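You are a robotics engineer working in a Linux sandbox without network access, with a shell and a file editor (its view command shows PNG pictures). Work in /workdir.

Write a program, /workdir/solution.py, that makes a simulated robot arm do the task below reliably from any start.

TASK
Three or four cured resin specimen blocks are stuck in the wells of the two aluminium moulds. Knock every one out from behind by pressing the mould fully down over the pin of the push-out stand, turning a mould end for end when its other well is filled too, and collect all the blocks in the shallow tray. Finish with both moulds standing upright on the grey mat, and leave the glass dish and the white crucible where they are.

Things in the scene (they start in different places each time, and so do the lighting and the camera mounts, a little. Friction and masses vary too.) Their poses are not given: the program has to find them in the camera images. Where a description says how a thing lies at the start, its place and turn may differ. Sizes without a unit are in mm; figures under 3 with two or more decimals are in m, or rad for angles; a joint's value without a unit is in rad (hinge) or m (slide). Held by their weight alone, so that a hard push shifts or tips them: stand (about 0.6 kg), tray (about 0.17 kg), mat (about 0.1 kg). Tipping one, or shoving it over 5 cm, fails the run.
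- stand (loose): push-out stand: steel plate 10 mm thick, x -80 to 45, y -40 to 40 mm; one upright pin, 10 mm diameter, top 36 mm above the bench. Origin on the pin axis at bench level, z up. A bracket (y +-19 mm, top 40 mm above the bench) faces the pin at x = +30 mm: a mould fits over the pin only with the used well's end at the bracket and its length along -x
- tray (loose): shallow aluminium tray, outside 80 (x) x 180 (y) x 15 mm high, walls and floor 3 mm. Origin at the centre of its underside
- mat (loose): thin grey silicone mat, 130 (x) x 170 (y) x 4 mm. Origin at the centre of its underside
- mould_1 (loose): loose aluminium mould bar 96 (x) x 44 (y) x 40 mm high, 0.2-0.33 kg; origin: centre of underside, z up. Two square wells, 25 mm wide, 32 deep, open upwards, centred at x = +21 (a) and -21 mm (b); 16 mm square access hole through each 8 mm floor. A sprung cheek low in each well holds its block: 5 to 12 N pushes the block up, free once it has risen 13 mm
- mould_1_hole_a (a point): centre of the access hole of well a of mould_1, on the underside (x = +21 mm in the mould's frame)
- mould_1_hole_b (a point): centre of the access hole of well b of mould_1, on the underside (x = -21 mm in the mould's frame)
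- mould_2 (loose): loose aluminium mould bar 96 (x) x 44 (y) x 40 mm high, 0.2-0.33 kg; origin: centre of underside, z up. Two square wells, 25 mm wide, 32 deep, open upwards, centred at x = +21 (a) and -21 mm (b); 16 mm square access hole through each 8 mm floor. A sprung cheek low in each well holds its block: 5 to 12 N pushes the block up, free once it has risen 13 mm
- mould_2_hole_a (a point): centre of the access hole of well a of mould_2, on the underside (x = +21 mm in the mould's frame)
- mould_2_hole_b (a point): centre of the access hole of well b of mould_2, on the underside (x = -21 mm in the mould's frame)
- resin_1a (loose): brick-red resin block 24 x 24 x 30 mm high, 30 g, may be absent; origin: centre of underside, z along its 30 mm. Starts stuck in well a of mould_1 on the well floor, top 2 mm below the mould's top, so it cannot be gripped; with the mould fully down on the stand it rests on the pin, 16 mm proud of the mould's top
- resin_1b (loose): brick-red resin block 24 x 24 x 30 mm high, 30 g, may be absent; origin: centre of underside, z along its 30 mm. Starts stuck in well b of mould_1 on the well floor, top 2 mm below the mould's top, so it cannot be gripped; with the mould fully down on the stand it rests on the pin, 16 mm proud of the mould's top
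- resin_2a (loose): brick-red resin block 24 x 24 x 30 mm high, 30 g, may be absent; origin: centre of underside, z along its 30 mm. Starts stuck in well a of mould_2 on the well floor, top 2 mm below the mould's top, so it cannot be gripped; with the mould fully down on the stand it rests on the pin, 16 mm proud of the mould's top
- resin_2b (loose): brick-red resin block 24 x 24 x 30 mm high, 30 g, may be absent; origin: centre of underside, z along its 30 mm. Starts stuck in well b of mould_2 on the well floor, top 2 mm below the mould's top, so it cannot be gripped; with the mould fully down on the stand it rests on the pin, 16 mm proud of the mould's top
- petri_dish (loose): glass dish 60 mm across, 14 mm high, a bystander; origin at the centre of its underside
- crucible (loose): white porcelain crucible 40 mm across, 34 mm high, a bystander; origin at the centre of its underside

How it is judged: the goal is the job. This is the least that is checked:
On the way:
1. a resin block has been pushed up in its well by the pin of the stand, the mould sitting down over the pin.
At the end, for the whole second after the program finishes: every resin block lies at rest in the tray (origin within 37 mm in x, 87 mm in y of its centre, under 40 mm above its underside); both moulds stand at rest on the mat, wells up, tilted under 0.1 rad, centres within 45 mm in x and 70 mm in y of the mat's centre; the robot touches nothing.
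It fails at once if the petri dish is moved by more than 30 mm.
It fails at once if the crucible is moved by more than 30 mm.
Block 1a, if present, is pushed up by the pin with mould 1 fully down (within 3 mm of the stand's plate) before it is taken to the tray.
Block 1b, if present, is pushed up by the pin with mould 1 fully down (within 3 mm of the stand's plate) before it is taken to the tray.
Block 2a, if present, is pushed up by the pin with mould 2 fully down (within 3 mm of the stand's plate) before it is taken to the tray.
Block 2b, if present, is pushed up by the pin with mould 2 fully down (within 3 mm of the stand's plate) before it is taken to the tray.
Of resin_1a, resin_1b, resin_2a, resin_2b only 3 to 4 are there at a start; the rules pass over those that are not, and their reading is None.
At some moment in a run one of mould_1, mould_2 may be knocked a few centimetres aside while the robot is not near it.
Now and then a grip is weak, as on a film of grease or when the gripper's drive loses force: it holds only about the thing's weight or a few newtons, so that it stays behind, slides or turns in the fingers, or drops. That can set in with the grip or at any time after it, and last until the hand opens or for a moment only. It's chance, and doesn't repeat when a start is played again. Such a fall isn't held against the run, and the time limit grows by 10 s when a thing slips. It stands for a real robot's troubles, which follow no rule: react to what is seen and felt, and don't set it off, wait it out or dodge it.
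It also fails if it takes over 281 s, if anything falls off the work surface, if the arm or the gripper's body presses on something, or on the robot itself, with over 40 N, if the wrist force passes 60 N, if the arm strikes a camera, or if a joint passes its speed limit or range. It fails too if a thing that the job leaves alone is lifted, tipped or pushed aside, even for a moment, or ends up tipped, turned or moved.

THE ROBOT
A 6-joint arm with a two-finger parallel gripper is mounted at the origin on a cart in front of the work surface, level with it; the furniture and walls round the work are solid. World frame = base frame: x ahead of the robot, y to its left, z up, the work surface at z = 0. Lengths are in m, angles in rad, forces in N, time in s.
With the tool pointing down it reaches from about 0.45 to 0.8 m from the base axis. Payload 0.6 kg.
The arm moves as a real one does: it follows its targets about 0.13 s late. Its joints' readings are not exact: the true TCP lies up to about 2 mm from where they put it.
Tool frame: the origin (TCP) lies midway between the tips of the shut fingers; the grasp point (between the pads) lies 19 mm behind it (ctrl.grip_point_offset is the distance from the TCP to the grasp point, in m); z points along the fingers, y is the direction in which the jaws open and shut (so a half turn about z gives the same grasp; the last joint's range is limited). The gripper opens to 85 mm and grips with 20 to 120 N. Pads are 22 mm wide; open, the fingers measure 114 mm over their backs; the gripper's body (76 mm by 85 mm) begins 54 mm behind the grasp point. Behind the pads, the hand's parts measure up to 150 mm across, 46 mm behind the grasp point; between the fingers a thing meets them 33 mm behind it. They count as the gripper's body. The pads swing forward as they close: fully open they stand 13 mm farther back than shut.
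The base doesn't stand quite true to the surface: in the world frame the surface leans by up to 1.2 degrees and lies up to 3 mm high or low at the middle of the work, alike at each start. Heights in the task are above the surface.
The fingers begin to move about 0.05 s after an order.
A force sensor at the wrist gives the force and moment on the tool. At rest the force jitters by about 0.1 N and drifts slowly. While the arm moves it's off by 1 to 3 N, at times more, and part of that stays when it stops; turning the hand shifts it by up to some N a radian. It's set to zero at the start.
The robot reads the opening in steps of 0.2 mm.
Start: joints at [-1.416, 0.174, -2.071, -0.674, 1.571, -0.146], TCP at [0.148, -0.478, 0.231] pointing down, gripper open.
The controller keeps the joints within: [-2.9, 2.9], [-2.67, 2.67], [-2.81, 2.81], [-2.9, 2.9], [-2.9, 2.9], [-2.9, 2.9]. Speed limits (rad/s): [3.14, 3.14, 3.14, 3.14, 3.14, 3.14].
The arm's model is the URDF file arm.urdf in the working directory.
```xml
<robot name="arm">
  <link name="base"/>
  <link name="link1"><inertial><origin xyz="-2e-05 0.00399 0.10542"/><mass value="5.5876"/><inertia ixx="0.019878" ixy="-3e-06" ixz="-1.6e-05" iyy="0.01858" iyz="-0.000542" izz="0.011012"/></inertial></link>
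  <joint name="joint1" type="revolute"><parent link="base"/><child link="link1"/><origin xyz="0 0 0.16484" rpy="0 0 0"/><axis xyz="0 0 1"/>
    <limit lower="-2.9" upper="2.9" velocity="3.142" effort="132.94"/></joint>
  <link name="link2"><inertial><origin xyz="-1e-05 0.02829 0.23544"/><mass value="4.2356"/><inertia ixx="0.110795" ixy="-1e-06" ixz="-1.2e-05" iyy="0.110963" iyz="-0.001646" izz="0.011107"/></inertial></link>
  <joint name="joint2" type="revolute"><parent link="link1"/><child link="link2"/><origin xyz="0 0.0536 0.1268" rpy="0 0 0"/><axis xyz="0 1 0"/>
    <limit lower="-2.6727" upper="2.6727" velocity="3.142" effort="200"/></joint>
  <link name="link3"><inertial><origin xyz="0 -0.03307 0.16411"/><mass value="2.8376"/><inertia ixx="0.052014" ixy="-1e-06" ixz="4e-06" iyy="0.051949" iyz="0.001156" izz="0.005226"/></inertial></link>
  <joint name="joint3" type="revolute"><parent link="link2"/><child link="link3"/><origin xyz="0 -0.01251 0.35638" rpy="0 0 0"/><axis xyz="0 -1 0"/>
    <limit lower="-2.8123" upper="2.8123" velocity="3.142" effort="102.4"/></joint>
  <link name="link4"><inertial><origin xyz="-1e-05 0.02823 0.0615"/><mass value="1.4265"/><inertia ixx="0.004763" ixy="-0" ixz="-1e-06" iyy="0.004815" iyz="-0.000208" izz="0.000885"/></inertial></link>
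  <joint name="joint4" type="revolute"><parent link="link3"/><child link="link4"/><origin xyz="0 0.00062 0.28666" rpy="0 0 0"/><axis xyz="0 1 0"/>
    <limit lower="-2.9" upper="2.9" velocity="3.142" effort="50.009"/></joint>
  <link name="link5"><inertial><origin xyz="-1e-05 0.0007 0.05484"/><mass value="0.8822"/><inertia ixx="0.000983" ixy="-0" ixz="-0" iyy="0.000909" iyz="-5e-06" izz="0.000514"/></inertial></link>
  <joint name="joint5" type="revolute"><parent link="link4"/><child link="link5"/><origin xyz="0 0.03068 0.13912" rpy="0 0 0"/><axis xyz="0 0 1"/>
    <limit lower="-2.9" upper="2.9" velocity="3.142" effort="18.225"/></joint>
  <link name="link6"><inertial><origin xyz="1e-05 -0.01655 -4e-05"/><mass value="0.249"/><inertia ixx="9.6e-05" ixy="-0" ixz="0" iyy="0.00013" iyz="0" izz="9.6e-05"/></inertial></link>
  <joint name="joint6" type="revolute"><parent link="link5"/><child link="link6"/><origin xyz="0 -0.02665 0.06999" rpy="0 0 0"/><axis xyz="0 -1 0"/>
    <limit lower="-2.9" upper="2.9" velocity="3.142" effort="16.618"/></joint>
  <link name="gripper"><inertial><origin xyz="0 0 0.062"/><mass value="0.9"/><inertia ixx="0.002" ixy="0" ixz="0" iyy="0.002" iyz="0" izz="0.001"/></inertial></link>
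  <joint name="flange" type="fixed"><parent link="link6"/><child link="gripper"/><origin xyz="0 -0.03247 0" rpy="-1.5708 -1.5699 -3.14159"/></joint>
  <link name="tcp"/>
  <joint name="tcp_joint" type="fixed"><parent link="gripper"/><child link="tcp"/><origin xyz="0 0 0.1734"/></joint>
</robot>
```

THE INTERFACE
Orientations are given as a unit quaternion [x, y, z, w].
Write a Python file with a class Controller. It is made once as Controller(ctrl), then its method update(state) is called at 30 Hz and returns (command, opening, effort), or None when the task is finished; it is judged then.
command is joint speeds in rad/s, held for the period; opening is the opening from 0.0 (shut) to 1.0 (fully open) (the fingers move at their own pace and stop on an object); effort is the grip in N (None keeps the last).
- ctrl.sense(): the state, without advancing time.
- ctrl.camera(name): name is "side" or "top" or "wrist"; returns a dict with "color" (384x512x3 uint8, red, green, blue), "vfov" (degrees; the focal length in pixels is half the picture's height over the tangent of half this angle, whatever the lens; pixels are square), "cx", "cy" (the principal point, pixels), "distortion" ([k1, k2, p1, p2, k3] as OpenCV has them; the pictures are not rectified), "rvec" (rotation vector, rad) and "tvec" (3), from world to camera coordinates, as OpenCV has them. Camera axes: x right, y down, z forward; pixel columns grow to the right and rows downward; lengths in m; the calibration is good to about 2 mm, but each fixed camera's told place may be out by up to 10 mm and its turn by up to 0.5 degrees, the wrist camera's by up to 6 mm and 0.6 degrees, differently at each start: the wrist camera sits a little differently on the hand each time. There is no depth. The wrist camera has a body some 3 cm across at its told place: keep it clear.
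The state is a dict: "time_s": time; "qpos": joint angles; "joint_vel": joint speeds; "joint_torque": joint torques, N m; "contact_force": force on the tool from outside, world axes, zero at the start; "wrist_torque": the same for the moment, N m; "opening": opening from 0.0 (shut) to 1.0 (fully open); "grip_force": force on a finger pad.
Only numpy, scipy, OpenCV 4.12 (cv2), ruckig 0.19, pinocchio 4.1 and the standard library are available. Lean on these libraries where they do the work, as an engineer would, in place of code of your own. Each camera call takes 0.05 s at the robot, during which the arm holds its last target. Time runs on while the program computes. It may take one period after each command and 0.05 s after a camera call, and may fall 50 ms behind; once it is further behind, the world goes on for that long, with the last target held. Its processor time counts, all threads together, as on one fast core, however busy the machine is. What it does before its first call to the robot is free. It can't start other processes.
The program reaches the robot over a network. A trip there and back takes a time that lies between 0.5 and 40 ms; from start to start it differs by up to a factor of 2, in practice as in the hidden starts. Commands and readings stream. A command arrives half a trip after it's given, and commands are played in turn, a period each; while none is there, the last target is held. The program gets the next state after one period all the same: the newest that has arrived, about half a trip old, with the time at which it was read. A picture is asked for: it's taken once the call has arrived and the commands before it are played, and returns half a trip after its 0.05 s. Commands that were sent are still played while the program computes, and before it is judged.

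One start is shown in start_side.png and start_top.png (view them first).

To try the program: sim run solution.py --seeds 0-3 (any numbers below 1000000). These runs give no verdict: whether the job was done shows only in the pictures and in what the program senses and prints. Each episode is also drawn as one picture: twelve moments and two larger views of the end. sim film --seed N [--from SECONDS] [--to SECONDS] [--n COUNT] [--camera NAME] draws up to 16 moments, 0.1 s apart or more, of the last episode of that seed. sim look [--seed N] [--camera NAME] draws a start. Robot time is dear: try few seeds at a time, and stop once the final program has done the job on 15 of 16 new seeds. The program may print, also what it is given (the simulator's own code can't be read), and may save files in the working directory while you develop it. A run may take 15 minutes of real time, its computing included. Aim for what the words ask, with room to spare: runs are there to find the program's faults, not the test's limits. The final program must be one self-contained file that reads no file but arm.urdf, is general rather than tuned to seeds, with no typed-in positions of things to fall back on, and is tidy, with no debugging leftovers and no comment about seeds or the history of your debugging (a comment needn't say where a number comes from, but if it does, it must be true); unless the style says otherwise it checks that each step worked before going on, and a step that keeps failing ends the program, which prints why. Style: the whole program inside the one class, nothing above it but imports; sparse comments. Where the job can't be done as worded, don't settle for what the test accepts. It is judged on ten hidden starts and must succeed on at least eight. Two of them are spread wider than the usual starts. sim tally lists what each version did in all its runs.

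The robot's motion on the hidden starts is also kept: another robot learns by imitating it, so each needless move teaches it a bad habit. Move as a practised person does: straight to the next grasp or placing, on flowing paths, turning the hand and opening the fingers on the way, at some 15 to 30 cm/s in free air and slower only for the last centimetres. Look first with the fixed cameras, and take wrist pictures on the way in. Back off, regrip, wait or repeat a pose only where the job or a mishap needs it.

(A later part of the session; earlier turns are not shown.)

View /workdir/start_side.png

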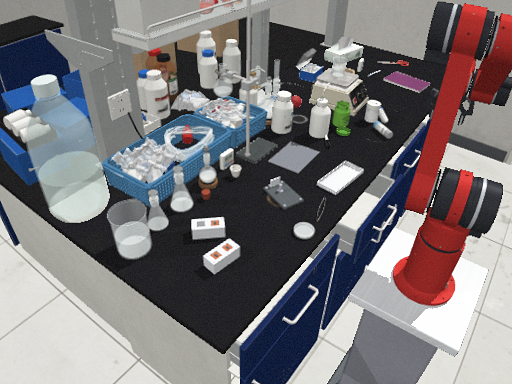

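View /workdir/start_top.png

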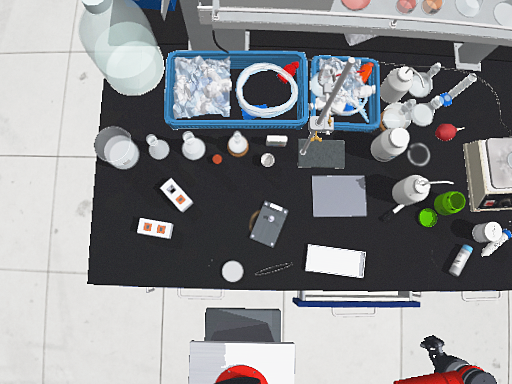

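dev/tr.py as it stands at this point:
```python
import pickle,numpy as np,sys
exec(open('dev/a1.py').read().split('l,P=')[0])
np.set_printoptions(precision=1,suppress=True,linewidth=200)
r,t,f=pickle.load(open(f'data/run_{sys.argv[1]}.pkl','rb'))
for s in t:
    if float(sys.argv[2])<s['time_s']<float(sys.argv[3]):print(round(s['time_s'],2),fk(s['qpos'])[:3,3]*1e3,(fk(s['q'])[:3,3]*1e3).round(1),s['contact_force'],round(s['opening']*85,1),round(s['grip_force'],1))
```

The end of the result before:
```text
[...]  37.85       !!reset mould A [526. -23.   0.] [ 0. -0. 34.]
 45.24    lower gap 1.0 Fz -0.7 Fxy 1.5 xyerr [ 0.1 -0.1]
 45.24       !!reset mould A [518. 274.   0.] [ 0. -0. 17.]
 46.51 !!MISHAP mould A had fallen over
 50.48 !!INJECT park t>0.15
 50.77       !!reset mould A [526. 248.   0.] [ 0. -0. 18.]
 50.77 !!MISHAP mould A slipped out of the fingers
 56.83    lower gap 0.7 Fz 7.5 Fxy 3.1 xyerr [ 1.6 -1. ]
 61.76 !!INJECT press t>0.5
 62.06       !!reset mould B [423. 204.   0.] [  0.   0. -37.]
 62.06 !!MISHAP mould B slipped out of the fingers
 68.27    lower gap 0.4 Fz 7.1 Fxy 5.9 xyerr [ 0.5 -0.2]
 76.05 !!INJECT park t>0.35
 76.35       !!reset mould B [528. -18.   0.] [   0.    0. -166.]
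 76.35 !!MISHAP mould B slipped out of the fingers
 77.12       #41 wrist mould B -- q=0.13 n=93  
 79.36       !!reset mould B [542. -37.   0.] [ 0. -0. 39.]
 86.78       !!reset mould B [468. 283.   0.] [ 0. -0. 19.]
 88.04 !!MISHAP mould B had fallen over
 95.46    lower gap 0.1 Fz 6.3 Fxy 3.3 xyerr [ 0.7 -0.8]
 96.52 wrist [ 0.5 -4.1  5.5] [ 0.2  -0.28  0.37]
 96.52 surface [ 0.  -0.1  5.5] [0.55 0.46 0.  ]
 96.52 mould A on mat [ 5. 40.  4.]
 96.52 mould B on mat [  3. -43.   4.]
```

View /workdir/pics/film_20_15.png

View /workdir/pics/film_20_16.png

```bash
cd /workdir && python dev/tr.py 2996 80.3 81.4; python dev/tr.py 2997 7.0 8.5; grep -n 'stand' data/log_2996.txt | tail -8; sed -n 1,30p data/log_2997.txt
```

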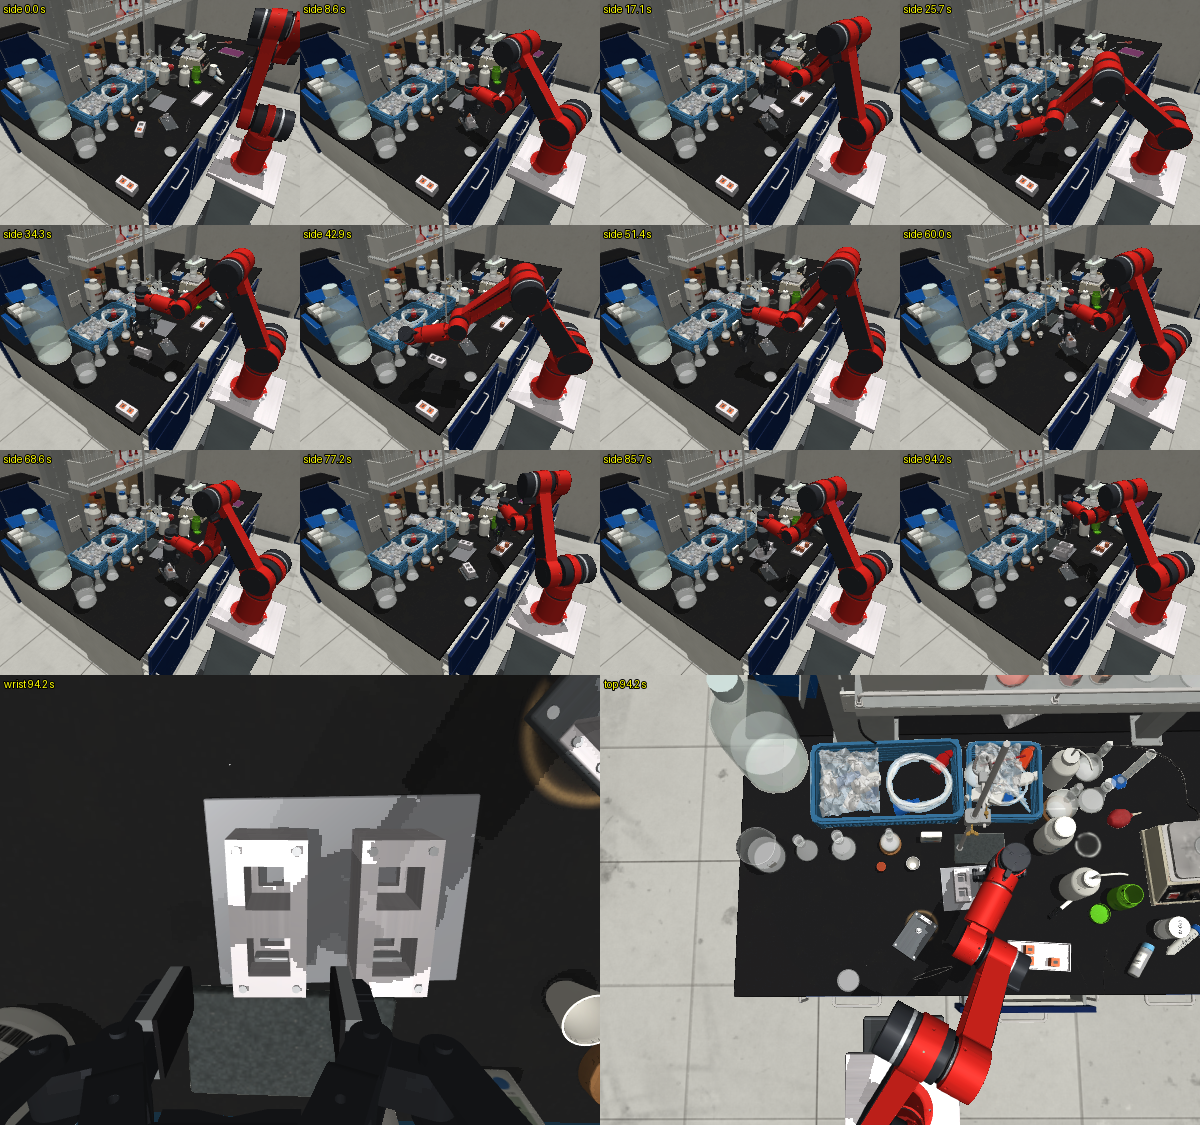

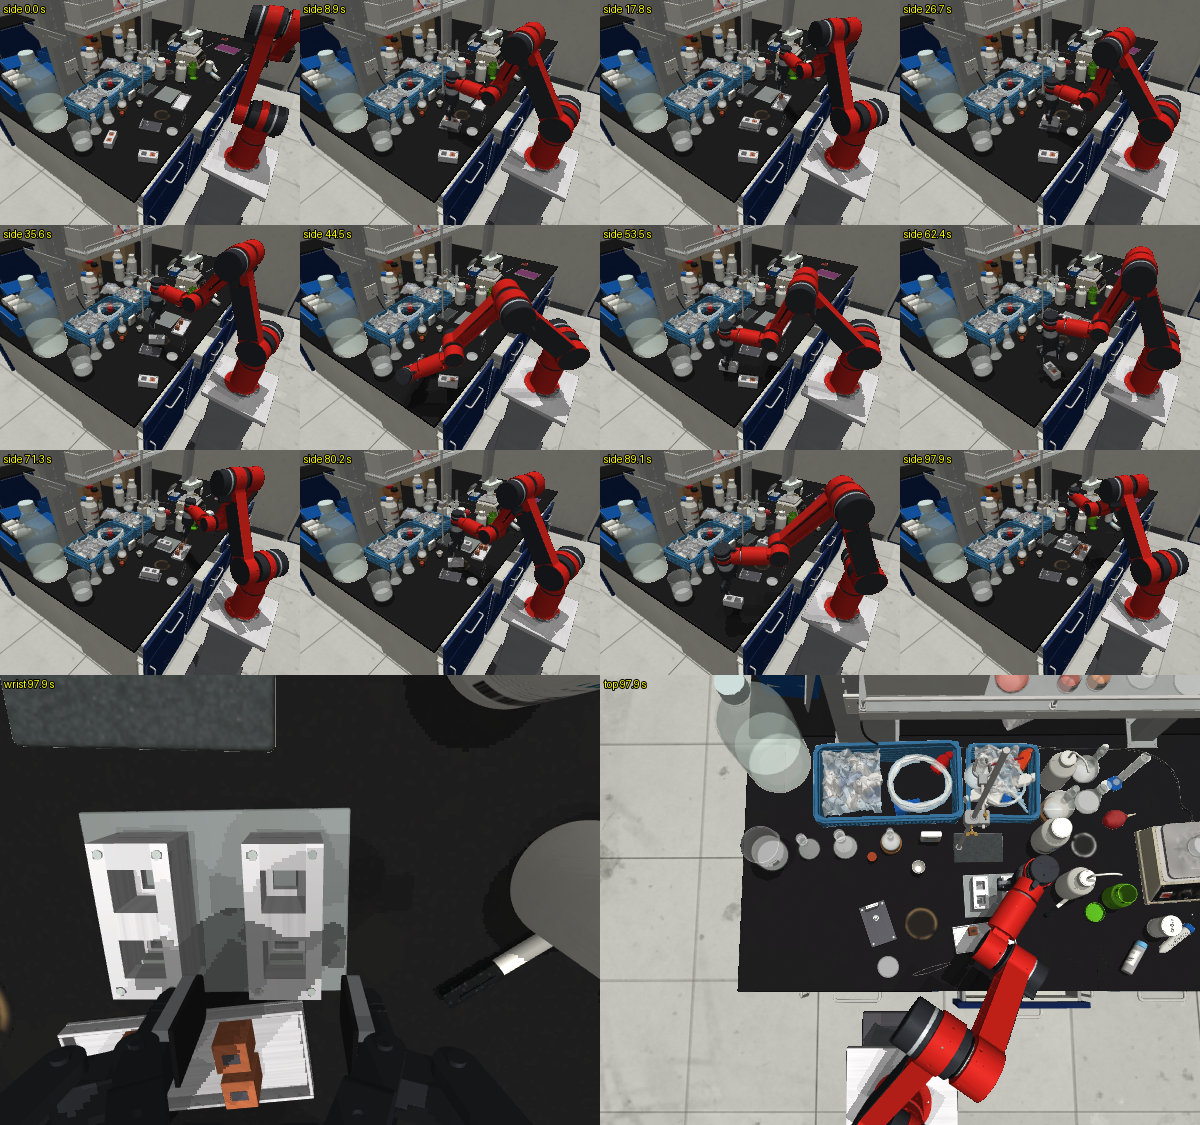

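```text
80.32 [483.3 -38.4  75.7] [491.5 -47.   75.8] [-0.3  1.  -1.7] 42.7 73.6
80.35 [484.5 -39.5  76.8] [494.4 -49.9  75.6] [-1.3  0.8 -2. ] 42.7 73.6
80.38 [485.8 -40.9  77. ] [497.7 -53.2  75.6] [-1.5  1.2 -1.5] 42.7 73.6
80.42 [487.3 -42.6  76.8] [501.3 -56.8  75.6] [-2.3  0.5 -1.5] 42.7 73.6
80.45 [489.3 -44.7  76.5] [505.1 -60.7  75.6] [-1.   1.5 -2.3] 42.7 73.6
80.48 [491.8 -47.2  76.1] [509.1 -64.6  75.6] [-1.   2.  -3.9] 42.7 73.6
80.52 [494.7 -50.2  75.8] [513.2 -68.6  75.6] [-2.1  2.5 -2.8] 44.0 0.3
80.55 [498.4 -53.7  76.1] [517.2 -72.7  75.6] [-1.1  2.8 -0.3] 48.6 0.0
80.58 [502.7 -57.5  76.7] [521.2 -76.7  75.6] [0.1 0.7 1.2] 50.5 0.0
80.62 [506.5 -61.5  76.9] [525.2 -80.7  75.6] [-2.1 -1.1  2.8] 49.3 0.8
80.65 [510.3 -65.1  76.7] [529.3 -84.7  75.6] [-5.4  0.   8.6] 45.1 20.4
80.68 [514.9 -68.7  77.7] [533.3 -88.7  75.6] [-4.2  2.1 10.7] 41.8 67.7
80.72 [519.9 -72.7  78.5] [528.9 -83.4  76.5] [-4.6  4.4 16.6] 41.6 67.3
80.75 [524.3 -77.   79. ] [524.5 -78.   77.5] [-7.4  3.7 16.6] 41.6 68.6
80.78 [528.4 -81.1  79.6] [520.  -72.8  78.5] [-2.   1.8 12.7] 41.6 68.9
80.82 [530.7 -83.5  80.3] [519.9 -72.7  78.5] [ 3.5 -1.7  6.2] 41.6 67.7
80.85 [529.9 -83.1  80.6] [519.9 -72.7  78.5] [ 2.9 -2.8  3.1] 41.4 68.0
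80.88 [527.1 -80.2  80.2] [519.9 -72.7  78.5] [0.  0.3 3.5] 41.4 68.1
80.92 [523.8 -76.9  79.5] [519.9 -72.7  78.5] [-2.9  1.3  5. ] 41.4 68.6
80.95 [521.8 -74.6  79.2] [519.9 -72.7  78.5] [-1.3  0.6  3.6] 41.4 68.6
80.98 [520.9 -73.7  79.2] [519.9 -72.7  78.5] [-0.2  0.1  2.5] 41.4 68.3
81.07 [520.2 -73.   79.2] [519.9 -72.7  78.6] [ 0.2 -0.1  2. ] 41.2 68.4
81.1 [520.2 -73.   79.2] [520.  -72.8  79. ] [0.2 0.  1.9] 41.2 68.4
81.13 [520.1 -72.9  79.1] [520.1 -72.9  80.2] [0.3 0.7 0.7] 42.7 34.9
81.17 [519.6 -72.8  78.7] [520.1 -73.   82.4] [ 0.1  0.2 -0.1] 47.1 0.2
81.2 [519.4 -72.8  78.6] [520.2 -73.   85.7] [-0.5 -0.  -0.2] 51.9 0.0
81.23 [519.6 -72.9  79. ] [520.1 -73.   90.2] [ 0.3 -0.2  0. ] 54.5 0.0
81.27 [519.4 -72.9  79.9] [520.  -72.8  95.7] [ 0.6 -0.2 -0. ] 54.7 0.0
81.3 [518.7 -72.6  81.1] [519.9 -72.4 101.9] [ 0.2 -0.7 -1.1] 56.2 0.0
81.33 [518.1 -72.4  83.3] [519.8 -72.  108.5] [ 0.8  0.  -1.6] 60.6 0.0
81.37 [517.8 -72.4  86.9] [519.8 -71.7 115.2] [ 0.8  1.  -2. ] 65.2 0.0
7.02 [506.6  66.6  67.5] [506.1  66.6  64.9] [ 1.7  2.  -4.3] 42.7 72.7
7.05 [506.6  66.7  66.8] [506.3  67.   64.9] [ 1.8  2.  -3.9] 42.7 72.7
7.08 [506.6  66.6  66.4] [506.5  67.4  64.8] [ 1.7  2.1 -3.8] 42.7 72.7
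7.12 [506.7  66.6  66.1] [506.7  67.6  64.4] [ 1.9  1.8 -3.6] 42.7 72.7
7.15 [506.5  66.7  65.8] [506.7  67.6  63.4] [ 1.8  1.9 -3.6] 42.7 72.7
7.18 [506.5  66.7  65.6] [506.7  67.6  62.1] [ 1.5  1.6 -3.6] 42.7 72.7
7.22 [506.7  67.   65.5] [506.7  67.6  60.7] [ 1.3  1.6 -3.4] 42.7 72.7
7.25 [507.1  67.2  65.2] [506.7  67.6  59.4] [ 1.8  1.5 -2.7] 42.7 72.7
7.28 [507.3  67.3  64.5] [506.7  67.6  58.1] [ 1.6  1.6 -2.9] 42.7 72.7
7.32 [507.2  67.3  63.3] [506.7  67.6  56.7] [ 1.9  1.4 -2.7] 42.7 72.7
7.35 [506.9  67.3  61.9] [506.7  67.6  55.4] [ 1.6  1.9 -2.7] 42.7 72.7
7.38 [506.7  67.3  60.3] [506.7  67.6  54.1] [ 1.8  1.6 -3.2] 42.7 72.7
7.42 [506.7  67.4  58.9] [506.7  67.6  52.7] [ 1.4  1.9 -3.3] 42.7 72.7
7.45 [506.7  67.3  57.5] [506.7  67.6  51.4] [ 1.2  1.7 -3.1] 42.7 72.7
7.48 [506.7  67.3  56.2] [506.7  67.6  50.1] [ 1.2  1.5 -2.8] 42.7 72.7
7.52 [506.7  67.3  54.8] [506.7  67.6  48.7] [ 0.8  0.9 -2.8] 42.7 72.7
7.55 [506.6  67.3  53.4] [506.7  67.6  47.4] [ 0.7  1.3 -3.1] 42.7 72.7
7.58 [506.6  67.3  52.1] [506.7  67.6  46.1] [ 0.9  1.4 -3.1] 42.7 72.7
7.62 [506.6  67.4  50.7] [506.7  67.6  44.7] [ 1.5  1.1 -2.9] 42.7 72.7
7.65 [506.7  67.4  49.4] [506.7  67.6  43.4] [ 1.   2.2 -3.4] 42.7 72.7
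7.68 [506.8  67.4  48.2] [506.7  67.6  42.1] [ 1.8  2.1 -3.4] 42.7 72.7
7.72 [506.8  67.4  46.9] [506.7  67.6  40.7] [ 2.6  1.4 -3.4] 42.7 72.7
7.75 [506.8  67.4  45.6] [506.7  67.6  39.4] [-0.3  1.1  0.1] 42.7 73.3
7.78 [507.3  67.3  44.8] [506.7  67.6  38.1] [-0.8  1.3  1.5] 42.7 73.5
7.82 [508.   67.3  44.2] [506.7  67.6  36.7] [-0.7  1.1  3.1] 42.7 74.1
7.85 [508.4  67.3  43.2] [506.7  67.6  35.4] [-0.4  1.   4.7] 42.7 75.1
7.88 [508.3  67.3  41.9] [506.7  67.6  34.1] [0.2 0.7 3.8] 42.7 76.1
7.92 [508.4  67.3  40.4] [506.7  67.6  32.7] [2.5 1.5 2.1] 42.7 76.1
7.95 [508.6  67.3  39.2] [506.7  67.6  31.4] [2.  1.5 2.6] 42.7 76.1
7.98 [508.6  67.3  37.8] [506.7  67.6  30.2] [1.7 1.1 3.2] 42.7 76.1
8.02 [508.5  67.3  36.4] [506.7  67.6  29.5] [2.3 1.2 2.7] 42.7 76.1
8.05 [508.3  67.4  34.8] [506.7  67.6  29. ] [3.2 1.6 1.3] 42.7 76.1
8.08 [508.3  67.4  33.6] [506.7  67.6  28.7] [-0.2  3.  11.1] 42.7 77.2
8.12 [508.7  67.4  33.4] [506.7  67.6  28.2] [-3.9  2.1 16.4] 42.7 77.6
8.15 [509.1  67.3  33.2] [506.7  67.6  33.2] [-8.   1.9 24.9] 42.7 78.5
8.18 [509.5  67.3  33.2] [506.7  67.6  33.2] [-7.6  1.7 26.7] 42.7 78.8
8.27 [509.6  67.2  33.5] [506.7  67.6  33.2] [ 1.4  1.8 11.1] 42.7 77.4
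8.3 [509.4  67.2  33.8] [506.7  67.6  33.2] [3.7 1.4 5.4] 42.7 76.5
8.33 [508.8  67.2  33.7] [506.7  67.6  33.2] [2.2 2.2 4.9] 42.7 76.4
8.42 [507.   67.4  32.5] [506.7  67.6  33.3] [ 0.6  1.8 -0.4] 50.8 0.0
8.45 [506.6  67.4  32.2] [506.9  67.5  33.7] [ 0.8  2.1 -0.8] 54.3 0.0
8.48 [506.7  67.4  32.4] [507.   67.4  34.9] [ 1.1  2.1 -0.4] 54.7 0.0
43: 17.18       #13 wrist stand -- q=0.55 n=43  
100: 59.42       #26 wrist stand OK q=0.83 n=65 d=[ 3.7 -2.6 -0. ] dyaw=2.0 
102: 60.04       #27 wrist stand OK q=0.94 n=46 d=[-1.   2.  -0.4] dyaw=0.1 
105: 61.59       #28 wrist stand OK q=0.93 n=43 d=[-0.7  1.   0.1] dyaw=-0.1 
123: 70.86       #32 wrist stand OK q=0.98 n=57 d=[-0.4  0.  -0.1] dyaw=0.6 
125: 71.45       #33 wrist stand OK q=1.00 n=53 d=[ 0.   0.1 -0. ] dyaw=-0.0 
128: 72.93       #34 wrist stand OK q=1.00 n=50 d=[ 0.5 -0.3  0.1] dyaw=-0.2 
148: 81.83       #39 wrist stand -- q=0.50 n=36  
  0.00       #2 wrist fingers OK q=1.00 n=34 d=[-0.  0.  0.] dyaw=-0.0 held [-0. -0.  0.][-0. -0. -0.]
  0.00       #0 top stand OK q=0.75 n=34 d=[-0.8 -1.2 -0.9] dyaw=-1.4 
  0.00       #0 top mat OK q=1.00 n=56 d=[-1.1 -0.4 -1.8] dyaw=2.2 
  0.00       #0 top tray OK q=0.86 n=68 d=[ 0.9 -0.9 -1.7] dyaw=-1.7 
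  0.00       #0 top mould A OK q=1.00 n=74 d=[0.9 2.4 0.6] dyaw=-1.3 
  0.00       #0 top mould B OK q=1.00 n=74 d=[-0.5 -1.  -0.1] dyaw=1.2 
  0.00       #1 side mat OK q=1.00 n=56 d=[ 3.6 -0.1  1.2] dyaw=0.0 
  0.00       #1 side tray OK q=0.75 n=68 d=[ 1.5 -2.1 -4.3] dyaw=0.1 
  0.00       #1 side stand OK q=0.90 n=60 d=[ 1.5 -2.5  0. ] dyaw=0.0 
  2.49 >> pick_mould mould A
  2.76       #3 wrist stand OK q=0.97 n=86 d=[0.8 9.8 5.5] dyaw=0.5 
  3.64       #4 wrist mould A OK q=1.00 n=91 d=[-0.7  1.8 -2.5] dyaw=0.4 
  4.12       #5 wrist mould A OK q=1.00 n=93 d=[ 0.3  0.4 -0.2] dyaw=0.2 
  4.85    lower gap 0.6 Fz 1.5 Fxy 2.5 xyerr [-1.  -0.8]
  5.18    width 42.7 73.88226628303528
  5.48 >> press mould A
  6.25       #6 wrist mould A OK q=0.88 n=56 d=[ 0.1 -0.1  0.3] dyaw=-0.1 held [  0.3  -0.1 -15.3][-0.   0.3 -0.1]
  6.33       #6 wrist stand none q=0.00 n=0
  6.87       #7 wrist mould A OK q=0.88 n=56 d=[0. 0. 0.] dyaw=-0.0 held [  0.3  -0.1 -15.3][-0.   0.2 -0.1]
  6.95       #7 wrist stand OK q=1.00 n=46 d=[0.8 1.4 0.2] dyaw=0.3 
  8.18    lower gap 6.1 Fz 26.7 Fxy 9.6 xyerr [ 2.8 -0.3]
  8.18       #8 wrist mould A OK q=0.80 n=30 d=[-0.2 -0.1  1.6] dyaw=-0.1 held [  0.2  -0.2 -13.7][-0.  -3.7 -0.2]
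  8.27       #8 wrist stand OK q=1.00 n=45 d=[0.4 0.3 0.4] dyaw=0.1 
  8.33       #9 top mould B OK q=1.00 n=74 d=[ 0.1  0.  -0. ] dyaw=-0.0 
  8.33       #9 top tray OK q=0.86 n=68 d=[-0.2 -0.3 -0.1] dyaw=-0.0 
  8.33       #9 top mat OK q=1.00 n=56 d=[ 0.2  0.1 -0. ] dyaw=-0.0 
  8.42       !!reset mould A [510.  68.  18.] [-0. -4. 20.]
  8.42 !!MISHAP mould A did not go fully down
  8.42 >> recover
  9.42       #10 wrist stand OK q=1.00 n=75 d=[ 0.7 -0.3 -0. ] dyaw=0.1
```

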